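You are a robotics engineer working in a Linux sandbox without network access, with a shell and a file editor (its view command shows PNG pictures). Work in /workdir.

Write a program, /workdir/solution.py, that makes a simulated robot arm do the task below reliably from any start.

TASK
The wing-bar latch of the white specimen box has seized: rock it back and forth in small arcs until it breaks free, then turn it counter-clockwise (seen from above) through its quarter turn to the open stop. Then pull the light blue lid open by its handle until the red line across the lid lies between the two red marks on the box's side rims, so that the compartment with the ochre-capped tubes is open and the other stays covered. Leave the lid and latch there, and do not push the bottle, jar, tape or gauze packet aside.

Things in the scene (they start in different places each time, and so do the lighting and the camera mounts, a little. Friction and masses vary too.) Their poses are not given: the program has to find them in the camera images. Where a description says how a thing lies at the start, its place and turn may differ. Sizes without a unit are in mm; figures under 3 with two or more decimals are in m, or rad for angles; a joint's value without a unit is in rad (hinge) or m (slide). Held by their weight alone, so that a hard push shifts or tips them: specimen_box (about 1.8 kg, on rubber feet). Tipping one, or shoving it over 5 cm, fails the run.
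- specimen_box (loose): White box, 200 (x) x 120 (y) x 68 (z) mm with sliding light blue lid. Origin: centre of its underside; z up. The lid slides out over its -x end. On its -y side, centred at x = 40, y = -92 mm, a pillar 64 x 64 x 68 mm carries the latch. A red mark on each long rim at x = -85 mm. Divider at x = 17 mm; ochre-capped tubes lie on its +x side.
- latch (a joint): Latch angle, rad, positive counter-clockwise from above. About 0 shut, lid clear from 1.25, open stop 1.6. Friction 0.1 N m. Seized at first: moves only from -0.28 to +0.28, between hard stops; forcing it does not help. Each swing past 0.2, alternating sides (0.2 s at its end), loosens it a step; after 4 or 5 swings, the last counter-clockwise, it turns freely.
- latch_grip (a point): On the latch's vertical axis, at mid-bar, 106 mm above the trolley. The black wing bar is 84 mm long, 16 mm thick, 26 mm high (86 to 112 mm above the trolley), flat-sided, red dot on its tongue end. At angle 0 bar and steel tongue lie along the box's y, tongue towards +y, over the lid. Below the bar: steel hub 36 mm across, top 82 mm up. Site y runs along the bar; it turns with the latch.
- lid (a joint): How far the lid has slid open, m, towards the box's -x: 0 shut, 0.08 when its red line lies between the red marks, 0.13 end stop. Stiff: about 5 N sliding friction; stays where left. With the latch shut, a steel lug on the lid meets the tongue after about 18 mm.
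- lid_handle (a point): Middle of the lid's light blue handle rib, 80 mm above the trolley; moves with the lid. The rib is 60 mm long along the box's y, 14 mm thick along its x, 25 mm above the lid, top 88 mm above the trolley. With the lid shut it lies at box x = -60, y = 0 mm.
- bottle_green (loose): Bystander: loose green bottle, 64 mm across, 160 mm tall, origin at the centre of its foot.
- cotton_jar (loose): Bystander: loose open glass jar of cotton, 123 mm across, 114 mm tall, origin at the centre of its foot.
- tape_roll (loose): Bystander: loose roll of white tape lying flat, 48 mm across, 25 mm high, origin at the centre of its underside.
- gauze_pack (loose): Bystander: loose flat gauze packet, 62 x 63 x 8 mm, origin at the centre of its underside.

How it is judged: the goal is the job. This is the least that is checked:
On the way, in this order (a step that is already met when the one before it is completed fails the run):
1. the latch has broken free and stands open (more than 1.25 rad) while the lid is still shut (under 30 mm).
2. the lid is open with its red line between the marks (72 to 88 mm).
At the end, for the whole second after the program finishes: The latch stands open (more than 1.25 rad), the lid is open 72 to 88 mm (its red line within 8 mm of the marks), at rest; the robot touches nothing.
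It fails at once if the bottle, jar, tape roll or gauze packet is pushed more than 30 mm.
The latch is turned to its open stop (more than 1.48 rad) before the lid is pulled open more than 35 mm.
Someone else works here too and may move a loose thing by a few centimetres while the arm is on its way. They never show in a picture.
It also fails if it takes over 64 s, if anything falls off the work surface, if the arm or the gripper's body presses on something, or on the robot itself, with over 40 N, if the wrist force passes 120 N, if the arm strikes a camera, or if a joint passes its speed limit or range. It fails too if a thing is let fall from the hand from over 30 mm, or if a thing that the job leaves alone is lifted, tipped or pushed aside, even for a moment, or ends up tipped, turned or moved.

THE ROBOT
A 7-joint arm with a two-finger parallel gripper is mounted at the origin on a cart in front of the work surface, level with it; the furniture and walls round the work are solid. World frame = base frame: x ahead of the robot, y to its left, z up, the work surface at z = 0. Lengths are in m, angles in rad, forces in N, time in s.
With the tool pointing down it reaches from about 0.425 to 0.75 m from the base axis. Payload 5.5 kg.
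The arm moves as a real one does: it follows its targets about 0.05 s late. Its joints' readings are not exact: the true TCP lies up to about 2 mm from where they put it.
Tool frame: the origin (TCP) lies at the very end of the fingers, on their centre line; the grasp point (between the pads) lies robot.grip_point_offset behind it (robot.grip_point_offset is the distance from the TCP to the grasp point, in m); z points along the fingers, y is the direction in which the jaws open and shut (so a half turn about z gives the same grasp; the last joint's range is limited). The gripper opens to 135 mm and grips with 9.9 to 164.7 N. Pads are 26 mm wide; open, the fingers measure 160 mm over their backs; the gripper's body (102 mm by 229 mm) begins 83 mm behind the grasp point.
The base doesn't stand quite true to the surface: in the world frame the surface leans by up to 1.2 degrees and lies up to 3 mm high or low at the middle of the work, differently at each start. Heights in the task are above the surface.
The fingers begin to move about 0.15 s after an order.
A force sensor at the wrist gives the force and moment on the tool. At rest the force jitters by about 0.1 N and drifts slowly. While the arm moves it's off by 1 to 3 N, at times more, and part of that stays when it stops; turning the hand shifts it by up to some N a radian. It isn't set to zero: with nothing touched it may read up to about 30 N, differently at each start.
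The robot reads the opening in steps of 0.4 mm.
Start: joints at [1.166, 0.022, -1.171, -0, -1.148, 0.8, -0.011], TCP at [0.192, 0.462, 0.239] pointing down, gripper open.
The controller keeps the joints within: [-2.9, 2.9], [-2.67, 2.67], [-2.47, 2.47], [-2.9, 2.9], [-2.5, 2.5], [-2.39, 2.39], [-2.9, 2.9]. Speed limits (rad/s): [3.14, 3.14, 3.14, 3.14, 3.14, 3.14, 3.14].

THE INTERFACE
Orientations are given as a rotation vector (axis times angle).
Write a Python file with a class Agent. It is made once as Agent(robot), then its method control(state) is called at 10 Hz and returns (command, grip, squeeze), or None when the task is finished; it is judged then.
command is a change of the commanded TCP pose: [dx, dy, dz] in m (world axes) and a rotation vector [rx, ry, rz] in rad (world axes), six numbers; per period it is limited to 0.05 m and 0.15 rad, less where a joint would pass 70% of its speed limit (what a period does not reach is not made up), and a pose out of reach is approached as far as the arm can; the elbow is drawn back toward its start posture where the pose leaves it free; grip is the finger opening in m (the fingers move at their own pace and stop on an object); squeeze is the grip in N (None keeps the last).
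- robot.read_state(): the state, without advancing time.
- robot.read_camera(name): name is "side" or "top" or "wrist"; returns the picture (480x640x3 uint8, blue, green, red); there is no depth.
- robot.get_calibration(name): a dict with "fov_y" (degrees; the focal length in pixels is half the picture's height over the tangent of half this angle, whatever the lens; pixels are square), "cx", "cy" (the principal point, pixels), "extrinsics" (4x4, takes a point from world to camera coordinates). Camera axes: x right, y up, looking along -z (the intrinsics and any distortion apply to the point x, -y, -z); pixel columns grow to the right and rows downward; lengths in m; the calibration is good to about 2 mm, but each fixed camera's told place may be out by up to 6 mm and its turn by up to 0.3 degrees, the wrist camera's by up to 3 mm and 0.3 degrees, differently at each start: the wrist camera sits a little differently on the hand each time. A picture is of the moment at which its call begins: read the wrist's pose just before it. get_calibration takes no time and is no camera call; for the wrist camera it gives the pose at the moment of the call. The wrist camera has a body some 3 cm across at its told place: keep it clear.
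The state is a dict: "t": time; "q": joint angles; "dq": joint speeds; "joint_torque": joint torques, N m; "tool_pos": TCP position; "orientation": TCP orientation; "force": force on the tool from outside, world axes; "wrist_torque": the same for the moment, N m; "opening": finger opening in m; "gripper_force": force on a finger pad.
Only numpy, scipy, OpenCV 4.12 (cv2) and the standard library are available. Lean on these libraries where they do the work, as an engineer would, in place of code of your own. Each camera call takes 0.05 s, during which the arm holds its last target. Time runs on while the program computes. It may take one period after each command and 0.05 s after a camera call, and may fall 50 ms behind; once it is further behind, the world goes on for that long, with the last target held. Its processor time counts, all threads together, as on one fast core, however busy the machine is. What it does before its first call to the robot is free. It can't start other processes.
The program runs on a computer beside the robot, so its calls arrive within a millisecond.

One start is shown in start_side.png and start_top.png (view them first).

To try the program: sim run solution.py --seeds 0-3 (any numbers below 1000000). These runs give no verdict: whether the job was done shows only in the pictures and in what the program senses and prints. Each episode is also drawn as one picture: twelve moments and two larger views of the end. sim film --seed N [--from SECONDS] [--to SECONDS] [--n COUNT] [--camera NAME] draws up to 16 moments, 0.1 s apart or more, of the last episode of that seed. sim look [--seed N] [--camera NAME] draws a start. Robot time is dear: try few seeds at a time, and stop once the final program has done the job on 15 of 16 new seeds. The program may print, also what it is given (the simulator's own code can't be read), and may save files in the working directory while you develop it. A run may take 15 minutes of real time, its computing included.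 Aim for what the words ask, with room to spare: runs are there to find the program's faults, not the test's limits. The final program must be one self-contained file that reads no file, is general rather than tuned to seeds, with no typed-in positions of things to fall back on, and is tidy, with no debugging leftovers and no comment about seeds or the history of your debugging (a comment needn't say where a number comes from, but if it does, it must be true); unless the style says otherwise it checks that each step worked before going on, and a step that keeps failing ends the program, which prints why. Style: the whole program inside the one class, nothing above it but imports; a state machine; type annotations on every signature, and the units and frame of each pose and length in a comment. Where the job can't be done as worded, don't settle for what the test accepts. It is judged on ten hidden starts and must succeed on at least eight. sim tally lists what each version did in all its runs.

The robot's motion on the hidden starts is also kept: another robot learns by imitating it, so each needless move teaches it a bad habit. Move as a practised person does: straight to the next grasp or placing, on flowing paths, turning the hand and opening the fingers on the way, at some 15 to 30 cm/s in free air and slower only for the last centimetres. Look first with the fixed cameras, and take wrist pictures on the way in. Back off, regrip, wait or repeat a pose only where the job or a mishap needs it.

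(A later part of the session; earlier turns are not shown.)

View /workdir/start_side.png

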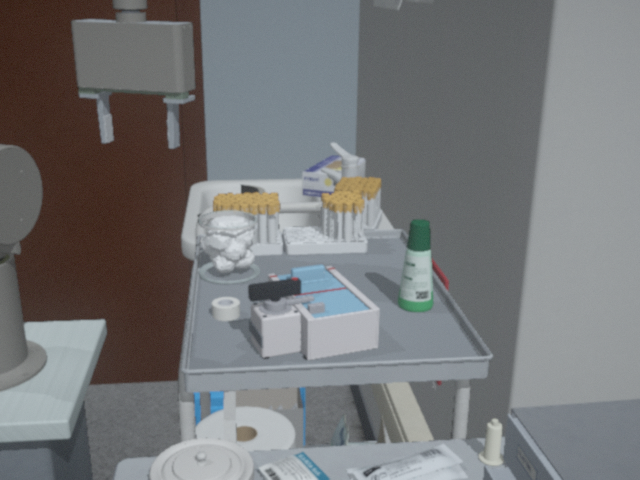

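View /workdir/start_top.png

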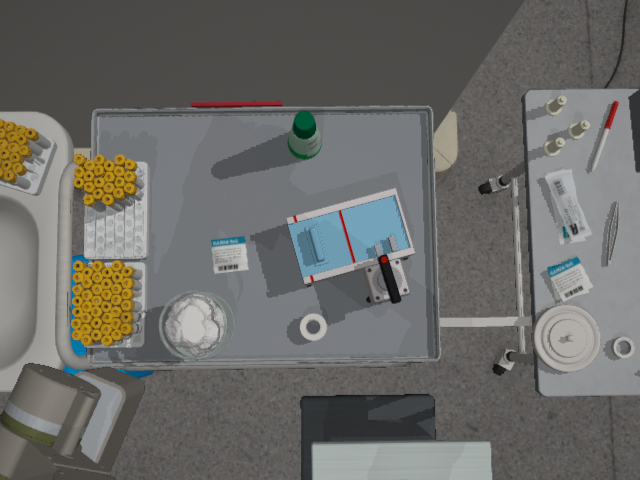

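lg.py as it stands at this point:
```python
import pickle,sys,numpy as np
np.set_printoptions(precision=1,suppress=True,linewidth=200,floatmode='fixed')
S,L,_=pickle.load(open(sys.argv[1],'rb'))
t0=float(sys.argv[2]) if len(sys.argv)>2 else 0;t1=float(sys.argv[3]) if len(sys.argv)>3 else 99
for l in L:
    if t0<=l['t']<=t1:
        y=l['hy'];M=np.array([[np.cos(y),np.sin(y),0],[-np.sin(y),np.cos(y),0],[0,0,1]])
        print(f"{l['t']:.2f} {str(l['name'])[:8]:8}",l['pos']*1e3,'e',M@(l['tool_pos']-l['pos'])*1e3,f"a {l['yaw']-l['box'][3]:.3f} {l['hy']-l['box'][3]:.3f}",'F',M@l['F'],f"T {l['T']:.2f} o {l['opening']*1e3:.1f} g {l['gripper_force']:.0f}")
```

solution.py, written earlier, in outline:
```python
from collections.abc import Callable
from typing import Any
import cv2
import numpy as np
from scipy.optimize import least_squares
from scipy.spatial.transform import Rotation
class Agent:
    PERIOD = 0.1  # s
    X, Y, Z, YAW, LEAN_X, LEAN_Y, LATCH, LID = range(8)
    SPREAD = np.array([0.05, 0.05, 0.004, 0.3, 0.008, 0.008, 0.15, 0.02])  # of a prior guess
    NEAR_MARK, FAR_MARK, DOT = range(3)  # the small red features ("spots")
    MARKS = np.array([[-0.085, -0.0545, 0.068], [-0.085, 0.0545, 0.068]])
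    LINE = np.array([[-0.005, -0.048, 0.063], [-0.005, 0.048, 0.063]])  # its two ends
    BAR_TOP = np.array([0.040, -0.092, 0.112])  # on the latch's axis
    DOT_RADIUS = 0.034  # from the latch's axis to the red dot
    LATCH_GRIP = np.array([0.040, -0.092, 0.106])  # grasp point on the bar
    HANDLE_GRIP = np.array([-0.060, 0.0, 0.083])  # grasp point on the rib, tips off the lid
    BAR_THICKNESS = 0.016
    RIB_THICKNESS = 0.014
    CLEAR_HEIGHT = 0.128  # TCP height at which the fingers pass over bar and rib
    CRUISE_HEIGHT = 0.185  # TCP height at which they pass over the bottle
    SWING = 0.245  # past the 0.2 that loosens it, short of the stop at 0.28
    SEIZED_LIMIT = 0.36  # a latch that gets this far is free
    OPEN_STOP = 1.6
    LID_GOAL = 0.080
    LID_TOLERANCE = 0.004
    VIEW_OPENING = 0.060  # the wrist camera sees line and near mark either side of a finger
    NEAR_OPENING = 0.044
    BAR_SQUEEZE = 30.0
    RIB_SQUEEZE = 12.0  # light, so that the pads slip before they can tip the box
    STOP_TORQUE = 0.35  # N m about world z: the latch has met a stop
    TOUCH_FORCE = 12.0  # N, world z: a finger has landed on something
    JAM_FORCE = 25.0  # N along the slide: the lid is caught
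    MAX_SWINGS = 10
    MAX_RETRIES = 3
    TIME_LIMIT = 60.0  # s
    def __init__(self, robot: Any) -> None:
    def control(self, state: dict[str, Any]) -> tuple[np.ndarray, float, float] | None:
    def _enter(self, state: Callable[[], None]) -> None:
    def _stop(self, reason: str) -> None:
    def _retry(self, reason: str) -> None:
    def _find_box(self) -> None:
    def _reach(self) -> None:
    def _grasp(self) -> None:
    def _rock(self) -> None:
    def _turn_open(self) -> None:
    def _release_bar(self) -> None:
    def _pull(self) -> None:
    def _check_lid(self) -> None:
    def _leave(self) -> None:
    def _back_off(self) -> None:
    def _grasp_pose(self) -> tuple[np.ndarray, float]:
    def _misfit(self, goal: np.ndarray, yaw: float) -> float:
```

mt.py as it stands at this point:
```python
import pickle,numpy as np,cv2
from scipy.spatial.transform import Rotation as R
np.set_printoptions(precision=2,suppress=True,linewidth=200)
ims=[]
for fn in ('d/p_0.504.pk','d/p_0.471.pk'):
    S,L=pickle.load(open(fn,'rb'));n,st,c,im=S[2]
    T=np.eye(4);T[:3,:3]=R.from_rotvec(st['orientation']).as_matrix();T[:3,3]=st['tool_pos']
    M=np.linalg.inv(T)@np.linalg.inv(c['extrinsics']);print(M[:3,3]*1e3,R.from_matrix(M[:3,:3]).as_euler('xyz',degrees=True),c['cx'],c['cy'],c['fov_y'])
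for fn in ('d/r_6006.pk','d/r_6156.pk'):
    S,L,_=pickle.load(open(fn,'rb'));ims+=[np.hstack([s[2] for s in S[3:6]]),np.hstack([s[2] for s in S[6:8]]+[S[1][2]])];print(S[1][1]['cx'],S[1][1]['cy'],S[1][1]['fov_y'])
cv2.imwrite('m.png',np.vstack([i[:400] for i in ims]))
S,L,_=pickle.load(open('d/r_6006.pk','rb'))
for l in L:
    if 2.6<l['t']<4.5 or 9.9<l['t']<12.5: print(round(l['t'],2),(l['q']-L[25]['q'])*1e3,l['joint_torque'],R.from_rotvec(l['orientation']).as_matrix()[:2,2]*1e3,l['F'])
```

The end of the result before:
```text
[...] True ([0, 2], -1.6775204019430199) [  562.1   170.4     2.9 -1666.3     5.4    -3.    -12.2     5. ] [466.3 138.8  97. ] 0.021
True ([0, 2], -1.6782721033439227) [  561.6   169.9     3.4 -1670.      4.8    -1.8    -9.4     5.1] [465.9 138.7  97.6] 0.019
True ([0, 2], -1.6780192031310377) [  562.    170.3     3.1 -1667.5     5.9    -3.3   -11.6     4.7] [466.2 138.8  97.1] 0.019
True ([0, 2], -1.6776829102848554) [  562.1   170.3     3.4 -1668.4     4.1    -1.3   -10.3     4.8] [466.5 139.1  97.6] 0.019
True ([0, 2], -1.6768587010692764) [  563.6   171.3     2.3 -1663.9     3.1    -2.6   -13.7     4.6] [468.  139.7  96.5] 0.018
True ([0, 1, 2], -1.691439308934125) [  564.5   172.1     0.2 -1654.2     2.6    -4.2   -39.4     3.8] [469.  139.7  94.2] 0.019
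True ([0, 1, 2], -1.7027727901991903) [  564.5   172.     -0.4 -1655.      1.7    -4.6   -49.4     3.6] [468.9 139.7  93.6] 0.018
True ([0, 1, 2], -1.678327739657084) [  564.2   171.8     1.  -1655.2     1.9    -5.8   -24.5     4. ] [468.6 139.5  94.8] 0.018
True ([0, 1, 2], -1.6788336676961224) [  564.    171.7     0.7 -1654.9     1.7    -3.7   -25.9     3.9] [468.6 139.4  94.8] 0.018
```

```bash
cd /workdir; mkdir -p looks; for s in $(seq 100 179); do f=$(sim look --seed $s --camera top | sed 's/picture: //'); mv $f looks/$s.png; done
cat > survey.py <<'E'
import pickle,glob,numpy as np,cv2
from solution import Agent
np.set_printoptions(precision=0,suppress=True,linewidth=200)
S,L,_=pickle.load(open('d/r_6006.pk','rb'))
class R:
    grip_point_offset=.0115
    def read_state(s):return L[0]
    def get_calibration(s,n):return S[0][1]
    def read_camera(s,n):return s.im
def run(im):
    r=R();r.im=im;a=Agent(r);sh=a._shoot('top');g,v=a._sight(sh,False);ok=a._look_from_top()
    B=[a._on_level(np.zeros(8),sh['eye'],b,0.0) for b in a._red_blobs(sh)];bar=max(B,key=len).mean(0)
    return a,ok,v,bar
ref=run(S[0][2])[3];print(ref*1e3);rows=[]
for f in sorted(glob.glob('looks/*')):
    a,ok,v,bar=run(cv2.imread(f));b=a.box.copy();b[:2]+=ref-bar
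    c=a._to_world(b,np.array([[-.2545,.051,0],[-.14,0,0],[.04,-.092,0],[.0545,.051,0]]))
    rows.append((c[0,0]*1e3,int(f[6:9]),ok,v['score']*100,np.degrees(b[3]),b[7]*1e3,*(c[1,:2]*1e3),np.hypot(*c[1,:2])*1e3,np.hypot(*c[2,:2])*1e3,c[3,0]*1e3))
rows=np.array(sorted(rows));print(rows[-12:]);print(rows.min(0),rows.max(0));print(rows[np.argsort(rows[:,3])[:4]]);print(rows[np.argsort(rows[:,9])[:3]]);print(rows[np.argsort(rows[:,5])[-3:]])
E
python3 survey.py
```

```bash
cd /workdir; cat solution.py wrap.py > dev.py; sim run dev.py --seeds 0,2; python3 lg.py $(ls -t d/r_600* | head -1) 1.9
```

```text
[776. 293.]
[[ 729.  125.    1.  392.  -95.    6.  668.  339.  749.  585.  701.]
 [ 729.  114.    1.  397. -123.    8.  625.  257.  676.  476.  563.]
 [ 737.  104.    1.  396. -114.    5.  645.  214.  679.  496.  614.]
 [ 740.  141.    1.  390. -113.    3.  649.  221.  686.  503.  621.]
 [ 742.  145.    1.  392. -108.    1.  658.  240.  700.  524.  646.]
 [ 744.  117.    1.  392. -117.    3.  647.  242.  690.  498.  602.]
 [ 747.  162.    1.  383. -115.    7.  653.  272.  707.  516.  618.]
 [ 752.  139.    1.  388. -130.    1.  640.  253.  688.  486.  553.]
 [ 767.  100.    1.  389. -120.    5.  665.  284.  723.  525.  611.]
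 [ 767.  173.    1.  391. -106.    6.  687.  220.  721.  554.  683.]
 [ 777.  164.    1.  392. -120.    7.  675.  221.  710.  517.  622.]
 [ 780.  112.    1.  394. -134.    4.  664.  231.  703.  501.  567.]]
[ 511.  100.    1.  383. -134.    0.  494.  202.  543.  433.  545.] [780. 179.   1. 399. -63.   9. 687. 348. 749. 585. 708.]
[[ 747.  162.    1.  383. -115.    7.  653.  272.  707.  516.  618.]
 [ 590.  159.    1.  385.  -80.    4.  559.  242.  609.  501.  642.]
 [ 557.  121.    1.  385.  -71.    5.  545.  282.  614.  522.  655.]
 [ 596.  177.    1.  386.  -84.    2.  558.  325.  646.  505.  630.]]
[[ 682.  122.    1.  396. -116.    4.  586.  205.  621.  433.  546.]
 [ 624.  175.    1.  392. -102.    2.  549.  270.  612.  436.  558.]
 [ 612.  119.    1.  394.  -97.    1.  548.  236.  597.  442.  577.]]
[[680. 143.   1. 393. -92.   8. 626. 341. 713. 554. 671.]
 [671. 131.   1. 390. -93.   9. 614. 345. 704. 540. 654.]
 [599. 101.   1. 394. -86.   9. 555. 268. 616. 481. 618.]]
```

```text
seed 0: ran (14.45 s)
  peaks (forces smoothed over 0.04 s; joint_speed as a share of its limit): {'wrist_N': 27.96, 'joint_speed': 0.47}
  printed:
     0.00 top True z=0.238 ([0, 1, 2], True, 3.96, None) n=0 [600.5, 226.1, 0.0, -2090.9, 0.0, 0.0, 0.0, 6.7] 24ms
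     1.45 wr True z=0.188 ([2], True, 2.0, 0.052) n=1 [602.7, 229.0, -0.0, -2072.1, -0.0, 0.0, 51.8, 3.6] 18ms
     1.70 wr True z=0.166 ([2], True, 2.0, 0.076) n=2 [600.4, 227.6, 1.5, -2074.7, 0.3, -0.1, 65.0, 5.8] 31ms
     1.95 wr True z=0.138 ([0, 2], True, 2.96, 0.084) n=3 [598.4, 226.8, 4.3, -2081.7, 3.8, -3.8, 76.9, 7.1] 31ms
     9.70 wr True z=0.146 ([0, 2], True, 2.97, None) n=1 [596.0, 226.3, 8.2, -2074.8, 3.6, -1.0, 1612.4, 4.3] 18ms
     10.05 wr True z=0.136 ([0, 1, 2], True, 3.95, None) n=2 [595.2, 226.6, 7.0, -2077.3, 8.7, 7.9, 1611.5, 4.4] 18ms
     12.30 wr True z=0.083 ([0], True, 1.99, None) n=1 [596.4, 225.3, 7.0, -2077.6, 0.0, 0.0, 1611.5, 79.1] 14ms
    Done: latch at 1.61 rad after 4 swings, lid open 79.1 mm.
    _reach@0.0 F2 T0.03; _grasp@2.3 F2 T0.04; _rock@2.8 F28 T0.57; _turn_open@6.6 F20 T0.11; _release_bar@8.5 F7 T0.40; _pull@11.2 F25 T0.19; _check_lid@12.2 F7 T0.19; _leave@12.3 F6 T0.20; None@13.2 F1 T0.00
    d/r_6005.pk
seed 2: ran (14.45 s)
  peaks (forces smoothed over 0.04 s; joint_speed as a share of its limit): {'wrist_N': 22.04, 'joint_speed': 0.52}
  printed:
     0.00 top True z=0.238 ([0, 1, 2], True, 3.93, None) n=0 [567.3, 171.7, 0.0, -1663.6, 0.0, 0.0, 0.0, 3.2] 30ms
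     1.55 wr True z=0.192 ([0, 2], True, 2.97, -0.01) n=1 [563.0, 170.0, 2.0, -1669.3, 2.1, -0.5, -10.5, 4.9] 28ms
     1.90 wr True z=0.163 ([0, 2], True, 2.98, -0.01) n=2 [563.5, 170.7, 1.3, -1665.5, 8.8, -3.5, -12.6, 4.6] 20ms
     2.05 wr True z=0.148 ([0, 2], True, 2.99, -0.016) n=3 [563.5, 171.0, 1.3, -1663.9, 10.6, -5.1, -14.5, 4.5] 25ms
     9.80 wr True z=0.142 ([0, 1, 2], True, 3.95, None) n=1 [561.1, 174.7, 0.4, -1643.8, 9.3, 6.6, 1621.0, 3.0] 16ms
     10.15 wr True z=0.129 ([0, 1, 2], True, 3.98, None) n=2 [560.3, 172.9, 3.2, -1644.9, 2.4, 16.6, 1608.8, 3.5] 20ms
     12.30 wr True z=0.079 ([0], True, 1.99, None) n=1 [563.3, 173.0, 3.3, -1633.0, 0.0, 0.0, 1608.8, 80.0] 12ms
    Done: latch at 1.61 rad after 4 swings, lid open 80.0 mm.
    _reach@0.0 F2 T0.02; _grasp@2.5 F2 T0.02; _rock@3.0 F18 T0.47; _turn_open@6.7 F10 T0.11; _release_bar@8.6 F7 T0.07; _pull@11.2 F22 T0.08; _check_lid@12.2 F6 T0.11; _leave@12.3 F6 T0.11; None@13.2 F1 T0.01
    d/r_5673.pk
seed 0 drawn, picture: /workdir/pics/film_8_0.png
seed 2 drawn, picture: /workdir/pics/film_8_2.png
2 run
1.95 _reach   [500.0 238.2 137.6] e [-3.1 -2.6  9.4] a 0.072 0.072 F [0.0 0.0 0.0] T 0.00 o 59.9 g 0
2.10 _reach   [498.2 236.5 122.6] e [-1.6  0.2  7.5] a 0.077 0.074 F [ 0.6 -1.0  1.4] T 0.01 o 59.9 g 0
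2.20 _reach   [498.2 236.5 108.3] e [-0.0 -0.6  6.4] a 0.077 0.077 F [ 1.4 -1.8 -0.0] T -0.00 o 55.8 g 0
2.30 _grasp   [498.2 236.5 100.3] e [-0.5 -0.2  4.4] a 0.077 0.077 F [ 0.3 -1.5  0.2] T 0.00 o 45.6 g 0
2.40 _grasp   [498.2 236.5  98.5] e [-0.5 -0.2  1.6] a 0.077 0.077 F [0.0 0.0 0.0] T 0.00 o 44.1 g 0
2.50 _grasp   [498.2 236.5  98.5] e [-0.6 -0.1  1.0] a 0.077 0.077 F [0.0 0.0 0.0] T 0.00 o 44.1 g 0
2.60 _grasp   [498.2 236.5  98.5] e [-0.6 -0.1  0.9] a 0.077 0.077 F [0.0 0.0 0.0] T 0.00 o 39.6 g 0
2.70 _grasp   [498.2 236.5  98.5] e [-0.6 -0.1  0.8] a 0.077 0.077 F [-0.1  0.0 -0.2] T 0.01 o 22.2 g 0
2.80 _rock    [498.2 236.5  98.5] e [-0.3 -0.0  0.7] a 0.077 0.077 F [ 0.1 -3.9  6.5] T -0.06 o 15.8 g 30
2.90 _rock    [498.2 236.5  98.5] e [-0.3  0.0  0.6] a 0.028 0.055 F [ 1.4 -3.5  7.5] T 0.15 o 15.8 g 30
3.00 _rock    [498.1 236.5  98.6] e [-0.2  0.1  0.5] a -0.070 -0.022 F [ 6.8 -3.0  9.2] T 0.17 o 15.8 g 30
3.10 _rock    [497.8 236.3  99.0] e [-0.5  0.2  0.2] a -0.165 -0.117 F [11.3 -1.9 11.3] T 0.12 o 15.8 g 30
3.20 _rock    [497.2 235.7  99.5] e [-1.1  0.3 -0.5] a -0.224 -0.191 F [11.4 -6.0 20.4] T 0.57 o 15.8 g 30
3.30 _rock    [496.3 235.3 100.9] e [-1.9  0.7 -1.9] a -0.245 -0.229 F [13.0 -6.0 24.5] T 0.53 o 15.8 g 30
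3.40 _rock    [495.2 234.9 102.6] e [-2.8  1.1 -3.4] a -0.245 -0.239 F [ 4.9 -1.7  7.7] T 0.46 o 15.8 g 30
3.50 _rock    [495.1 234.8 102.8] e [-2.9  1.1 -3.5] a -0.245 -0.239 F [-0.9  0.6  2.1] T 0.46 o 15.8 g 30
3.60 _rock    [495.1 234.8 102.8] e [-2.6  0.9 -3.4] a -0.245 -0.242 F [ -4.3   0.6 -11.6] T 0.32 o 15.8 g 30
3.70 _rock    [495.3 235.0 101.7] e [-1.0  0.4 -2.4] a -0.196 -0.222 F [-2.6  1.7 -8.8] T -0.16 o 15.8 g 30
3.80 _rock    [495.5 235.1 101.0] e [-0.8  0.3 -1.7] a -0.098 -0.145 F [-4.8  2.1 -4.5] T -0.17 o 15.8 g 30
3.90 _rock    [495.7 235.2 100.6] e [-0.5  0.3 -1.3] a 0.012 -0.041 F [-4.8  1.9 -4.7] T -0.18 o 15.8 g 30
4.00 _rock    [496.0 235.4 100.2] e [-0.2  0.2 -0.9] a 0.122 0.069 F [-5.3  0.7 -3.6] T -0.13 o 15.8 g 30
4.10 _rock    [496.1 235.6  99.9] e [ 0.0  0.1 -0.6] a 0.199 0.160 F [-5.6  1.5 -3.4] T -0.12 o 15.8 g 30
4.20 _rock    [496.3 235.8  99.6] e [ 0.3  0.0 -0.3] a 0.241 0.217 F [-5.6  1.4 -3.2] T -0.14 o 15.8 g 30
4.30 _rock    [496.4 236.0  99.3] e [ 0.6 -0.1 -0.0] a 0.245 0.239 F [-5.3  1.6 -3.7] T -0.11 o 15.8 g 30
4.40 _rock    [496.5 236.2  99.0] e [ 0.8 -0.1  0.3] a 0.245 0.241 F [-5.3  1.3 -3.7] T -0.12 o 15.8 g 30
4.50 _rock    [496.7 236.5  98.6] e [ 1.1 -0.2  0.6] a 0.245 0.241 F [-5.3  1.5 -3.8] T -0.11 o 15.8 g 30
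4.60 _rock    [496.8 236.7  98.3] e [ 1.3 -0.3  1.0] a 0.245 0.241 F [-5.4  1.5 -3.9] T -0.12 o 15.8 g 30
4.70 _rock    [496.9 236.9  98.0] e [ 1.6 -0.3  1.3] a 0.196 0.218 F [-4.1  1.2 -3.0] T 0.14 o 15.8 g 30
4.80 _rock    [497.0 237.1  97.7] e [ 1.9 -0.2  1.5] a 0.098 0.142 F [ 0.5  1.3 -2.4] T 0.16 o 15.8 g 30
4.90 _rock    [497.1 237.1  97.6] e [ 2.1 -0.1  1.6] a -0.012 0.038 F [6.3 2.7 0.0] T 0.17 o 15.8 g 30
5.00 _rock    [497.0 236.8  97.5] e [ 1.9 -0.0  1.7] a -0.122 -0.072 F [7.5 1.6 1.3] T 0.13 o 15.8 g 30
5.10 _rock    [496.9 236.5  97.4] e [ 1.7 -0.0  1.7] a -0.199 -0.163 F [10.0  1.9 11.2] T 0.13 o 15.8 g 30
5.20 _rock    [496.6 235.9  98.0] e [ 1.2 -0.1  1.1] a -0.241 -0.220 F [12.6  3.5 16.8] T 0.15 o 15.8 g 30
5.30 _rock    [496.2 235.0  99.0] e [ 0.3 -0.2  0.0] a -0.245 -0.240 F [ 9.6 -2.7 19.8] T 0.32 o 15.8 g 30
5.40 _rock    [495.5 234.6 100.3] e [-0.4 -0.0 -1.1] a -0.245 -0.242 F [ 2.9 -1.2  2.5] T 0.39 o 15.8 g 30
5.50 _rock    [495.5 234.6 100.3] e [-0.3 -0.0 -1.1] a -0.245 -0.242 F [-1.3  1.0 -2.6] T 0.41 o 15.8 g 30
5.60 _rock    [495.5 234.6 100.2] e [-0.2 -0.1 -0.9] a -0.245 -0.243 F [-3.4  1.3 -7.3] T 0.40 o 15.8 g 30
5.70 _rock    [495.7 234.7  99.6] e [ 0.0 -0.2 -0.3] a -0.196 -0.223 F [-2.4  0.3 -3.9] T -0.16 o 15.8 g 30
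5.80 _rock    [495.8 234.8  99.3] e [-0.0 -0.2 -0.1] a -0.098 -0.146 F [-5.4 -0.7 -3.1] T -0.18 o 15.8 g 30
5.90 _rock    [495.9 235.0  99.1] e [ 0.0 -0.1  0.2] a 0.012 -0.043 F [-3.9 -1.1 -1.8] T -0.17 o 15.8 g 30
6.00 _rock    [496.0 235.1  98.9] e [ 0.1 -0.0  0.3] a 0.122 0.067 F [-6.1  0.6 -2.4] T -0.13 o 15.8 g 30
6.10 _rock    [496.1 235.3  98.7] e [ 0.4 -0.1  0.6] a 0.199 0.158 F [-6.4  0.7 -2.6] T -0.12 o 15.8 g 30
6.20 _rock    [496.2 235.6  98.4] e [ 0.7 -0.2  0.8] a 0.241 0.216 F [-5.7  1.2 -2.3] T -0.10 o 15.8 g 30
6.30 _rock    [496.4 235.8  98.2] e [ 0.8 -0.2  1.1] a 0.245 0.237 F [-4.5 -1.9 -1.0] T -0.10 o 15.8 g 30
6.40 _rock    [496.3 235.9  98.1] e [ 1.0 -0.1  1.2] a 0.245 0.241 F [-4.8 -1.8 -1.0] T -0.09 o 15.8 g 30
6.50 _rock    [496.3 236.1  97.9] e [ 1.1 -0.1  1.3] a 0.245 0.241 F [-5.1 -1.8 -0.9] T -0.09 o 15.8 g 30
6.60 _turn_op [496.3 236.3  97.8] e [ 1.3 -0.0  1.4] a 0.245 0.241 F [-4.9 -1.7 -0.9] T -0.09 o 15.8 g 30
6.70 _turn_op [496.3 236.4  97.7] e [1.4 0.0 1.6] a 0.275 0.258 F [-6.3 -1.4 -1.1] T -0.10 o 15.8 g 30
6.80 _turn_op [496.3 236.7  97.5] e [1.7 0.0 1.7] a 0.305 0.287 F [-6.2 -1.8 -1.5] T -0.10 o 15.8 g 30
6.90 _turn_op [496.3 237.0  97.3] e [1.9 0.1 1.9] a 0.335 0.317 F [-5.4 -3.5 -0.5] T -0.10 o 15.8 g 30
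7.00 _turn_op [496.2 237.2  97.2] e [2.1 0.1 2.1] a 0.395 0.363 F [-6.2 -2.5 -1.8] T -0.11 o 15.8 g 30
7.10 _turn_op [496.1 237.5  97.0] e [2.4 0.1 2.3] a 0.504 0.450 F [-6.2 -0.7 -1.7] T -0.11 o 15.8 g 30
7.20 _turn_op [496.1 237.8  96.8] e [ 2.4 -0.1  2.5] a 0.614 0.558 F [-5.7 -1.6 -1.2] T -0.09 o 15.8 g 30
7.30 _turn_op [496.0 238.0  96.6] e [ 2.4 -0.3  2.6] a 0.724 0.668 F [-4.9 -2.3 -2.0] T -0.09 o 15.8 g 30
7.40 _turn_op [495.9 238.2  96.4] e [ 2.3 -0.5  2.8] a 0.834 0.778 F [-6.4 -0.4 -1.7] T -0.08 o 15.8 g 30
7.50 _turn_op [495.8 238.4  96.2] e [ 2.2 -0.7  3.0] a 0.944 0.888 F [-6.5 -2.4 -0.2] T -0.07 o 15.8 g 30
7.60 _turn_op [495.6 238.6  96.1] e [ 2.1 -0.9  3.1] a 1.054 0.998 F [-6.5 -0.3  5.6] T -0.06 o 15.8 g 30
7.70 _turn_op [495.5 238.8  96.2] e [ 2.0 -1.1  3.0] a 1.164 1.108 F [-7.2 -0.2  6.4] T -0.06 o 15.8 g 30
7.80 _turn_op [495.3 239.1  96.3] e [ 1.9 -1.3  2.9] a 1.274 1.218 F [-7.1 -0.6  7.6] T -0.05 o 15.8 g 30
7.90 _turn_op [495.1 239.3  96.6] e [ 1.8 -1.4  2.6] a 1.384 1.328 F [-7.4 -1.4  8.4] T -0.05 o 15.8 g 30
8.00 _turn_op [494.8 239.5  96.8] e [ 1.8 -1.5  2.4] a 1.463 1.421 F [-7.2 -4.0  9.0] T -0.04 o 15.8 g 30
8.10 _turn_op [494.3 239.6  97.2] e [ 2.0 -1.4  2.0] a 1.513 1.484 F [-6.7 -4.9  9.8] T -0.03 o 15.8 g 30
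8.20 _turn_op [493.9 239.6  97.6] e [ 2.2 -1.2  1.5] a 1.544 1.523 F [-6.2 -5.4 17.2] T -0.03 o 15.8 g 30
8.30 _turn_op [493.3 239.5  98.6] e [ 2.5 -0.9  0.5] a 1.569 1.551 F [-5.7 -6.5 18.2] T -0.03 o 15.8 g 30
8.40 _turn_op [492.7 239.3  99.7] e [ 2.9 -0.5 -0.5] a 1.594 1.576 F [-2.8 -2.8  2.0] T -0.02 o 15.8 g 30
8.50 _release [492.7 239.3  99.7] e [ 2.7 -0.5 -0.4] a 1.615 1.600 F [ 3.6 -1.6 -2.4] T 0.00 o 15.8 g 30
8.60 _release [492.7 239.3  99.7] e [ 2.4 -0.5 -0.4] a 1.615 1.609 F [ 4.9 -1.8 -4.1] T -0.40 o 15.8 g 30
8.70 _reach   [492.7 239.3  99.7] e [ 2.0 -0.2 -0.3] a 1.615 1.611 F [0.0 0.0 0.0] T 0.00 o 20.4 g 0
8.80 _reach   [492.7 239.3 108.1] e [ 1.6  0.5 -7.1] a 1.615 1.613 F [0.0 0.0 0.0] T 0.00 o 37.7 g 0
8.90 _reach   [492.7 239.3 123.1] e [  0.4  -0.1 -10.5] a 1.615 1.614 F [0.0 0.0 0.0] T 0.00 o 55.4 g 0
9.00 _reach   [492.7 239.3 137.4] e [ 0.2  0.3 -7.8] a 1.615 1.615 F [0.0 0.0 0.0] T 0.00 o 59.6 g 0
9.10 _reach   [498.6 241.3 145.7] e [-2.0 -1.5 -0.5] a 1.566 1.592 F [0.0 0.0 0.0] T 0.00 o 59.9 g 0
9.20 _reach   [510.5 245.5 147.3] e [-5.6 -4.9  4.9] a 1.468 1.518 F [0.0 0.0 0.0] T 0.00 o 59.9 g 0
9.30 _reach   [528.4 251.6 147.3] e [-8.1 -7.3  5.8] a 1.328 1.400 F [0.0 0.0 0.0] T 0.00 o 59.9 g 0
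9.40 _reach   [552.3 259.7 147.3] e [ -9.1 -10.6   6.0] a 1.188 1.262 F [0.0 0.0 0.0] T 0.00 o 59.9 g 0
9.50 _reach   [575.3 267.3 147.3] e [ -7.7 -10.7   6.0] a 1.048 1.122 F [0.0 0.0 0.0] T 0.00 o 59.9 g 0
9.60 _reach   [594.6 273.6 147.3] e [-6.1 -9.7  6.0] a 0.908 0.982 F [0.0 0.0 0.0] T 0.00 o 59.9 g 0
9.70 _reach   [610.0 278.5 145.9] e [-4.8 -8.6  6.7] a 0.761 0.835 F [0.0 0.0 0.0] T 0.00 o 59.9 g 0
9.85 _reach   [620.1 280.8 143.1] e [-4.3 -7.1  7.5] a 0.621 0.694 F [0.0 0.0 0.0] T 0.00 o 59.9 g 0
9.95 _reach   [625.9 282.1 139.1] e [-3.8 -5.2  8.1] a 0.481 0.555 F [0.0 0.0 0.0] T 0.00 o 59.9 g 0
10.05 _reach   [626.9 282.3 136.2] e [-3.5 -3.7  7.3] a 0.344 0.417 F [0.0 0.0 0.0] T 0.00 o 59.9 g 0
10.20 _reach   [627.2 282.2 124.9] e [-2.7 -4.8 15.3] a 0.205 0.277 F [ 1.2 -0.9  1.6] T -0.03 o 59.9 g 0
10.30 _reach   [627.2 282.2 109.9] e [-2.5 -4.6 18.2] a 0.101 0.160 F [1.4 0.7 1.6] T -0.02 o 55.8 g 0
10.40 _reach   [627.2 282.2  94.9] e [-2.4 -4.6 18.2] a 0.033 0.075 F [0.8 0.1 1.1] T -0.03 o 45.6 g 0
10.50 _reach   [627.2 282.2  86.9] e [-2.0 -4.9 14.2] a 0.000 0.026 F [1.5 0.5 0.6] T -0.03 o 44.1 g 0
10.60 _reach   [627.2 282.2  79.6] e [-2.4 -4.0 13.3] a 0.000 0.010 F [1.2 0.9 1.5] T -0.03 o 44.1 g 0
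10.70 _grasp   [627.2 282.2  78.7] e [-1.9 -2.6  6.6] a 0.000 0.006 F [1.2 1.1 0.6] T -0.04 o 44.1 g 0
10.80 _grasp   [627.2 282.2  78.7] e [-1.1 -1.6  4.0] a 0.000 0.004 F [0.0 0.0 0.0] T 0.00 o 44.1 g 0
10.90 _grasp   [627.2 282.2  78.7] e [-0.7 -0.8  2.6] a 0.000 0.002 F [0.0 0.0 0.0] T 0.00 o 44.1 g 0
11.00 _grasp   [627.2 282.2  78.7] e [-0.4 -0.4  1.7] a 0.000 0.001 F [0.0 0.0 0.0] T 0.00 o 39.6 g 0
11.10 _grasp   [627.2 282.2  78.7] e [-0.3 -0.2  1.1] a 0.000 0.000 F [ 0.4 -0.1  0.1] T -0.01 o 22.2 g 0
11.20 _pull    [627.2 282.2  78.7] e [-0.0 -0.1  1.0] a 0.000 -0.000 F [ 2.3 -2.6  5.1] T -0.09 o 13.9 g 12
11.30 _pull    [629.3 285.8  78.7] e [ 3.2  0.4 -0.6] a 0.000 -0.002 F [ 6.5 -8.7 22.9] T -0.07 o 13.9 g 12
11.40 _pull    [633.5 293.0  80.3] e [ 7.2  1.3 -2.9] a 0.000 -0.005 F [  7.0 -11.8  16.4] T 0.00 o 13.9 g 12
11.50 _pull    [638.3 301.8  81.3] e [ 9.0  1.4 -3.8] a 0.000 -0.005 F [  7.1 -11.2  10.2] T 0.01 o 13.9 g 12
11.60 _pull    [642.9 310.7  81.8] e [ 9.1  1.7 -4.2] a 0.000 -0.006 F [ 7.0 -9.9  9.1] T 0.02 o 13.9 g 12
11.70 _pull    [647.3 319.7  82.3] e [ 9.0  2.3 -4.5] a 0.000 -0.006 F [ 7.2 -6.8  6.4] T 0.04 o 13.9 g 12
11.80 _pull    [651.5 328.7  82.4] e [ 8.7  3.0 -4.5] a 0.000 -0.006 F [ 6.6 -3.7  4.6] T 0.09 o 13.9 g 12
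11.90 _pull    [655.6 337.9  82.5] e [ 8.4  3.9 -4.5] a 0.000 -0.007 F [6.8 0.5 3.3] T 0.14 o 13.9 g 12
12.00 _pull    [658.5 344.8  82.5] e [ 6.6  4.7 -4.4] a 0.000 -0.007 F [6.5 2.9 2.6] T 0.16 o 13.9 g 12
12.10 _pull    [660.3 348.9  82.5] e [ 4.9  5.1 -4.3] a 0.000 -0.007 F [5.8 4.0 2.8] T 0.19 o 13.9 g 12
12.20 _check_l [660.9 349.9  82.5] e [ 3.2  5.1 -4.3] a 0.000 -0.007 F [5.1 3.7 3.2] T 0.19 o 13.9 g 12
12.30 _leave   [661.0 349.8  82.5] e [ 2.9  5.0 -4.3] a 0.000 -0.007 F [4.9 3.0 2.8] T 0.20 o 13.9 g 12
12.45 _leave   [661.0 349.8  82.5] e [ 2.9  5.1 -4.2] a 0.000 -0.007 F [5.3 3.0 1.1] T 0.19 o 13.9 g 12
12.55 _leave   [661.0 349.8  82.5] e [ 2.3  5.0 -4.1] a 0.000 -0.007 F [-0.2  0.2  0.5] T 0.00 o 18.5 g 0
12.65 _leave   [661.0 349.8  82.5] e [ 1.8  3.4 -3.4] a 0.000 -0.005 F [ 0.2 -0.3  0.4] T -0.00 o 35.8 g 0
12.75 _leave   [661.0 349.8  90.9] e [ 1.3  1.7 -6.5] a 0.000 -0.003 F [ 0.4 -0.6  0.4] T 0.00 o 43.0 g 0
12.85 _leave   [661.0 349.8 105.9] e [ 0.6  0.8 -8.3] a 0.000 -0.001 F [ 0.5 -0.6  0.1] T -0.00 o 43.7 g 0
12.95 _leave   [661.0 349.8 120.9] e [-0.5  0.7 -6.2] a 0.000 -0.001 F [0.6 0.3 0.8] T 0.00 o 44.1 g 0
13.05 _leave   [661.0 349.8 131.2] e [-1.1  0.7 -2.6] a 0.000 -0.000 F [0.1 0.4 1.2] T 0.01 o 44.1 g 0
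13.15 None     [661.0 349.8 135.0] e [-0.8  0.4  0.1] a 0.000 0.000 F [0.1 0.2 0.8] T 0.00 o 44.1 g 0
```

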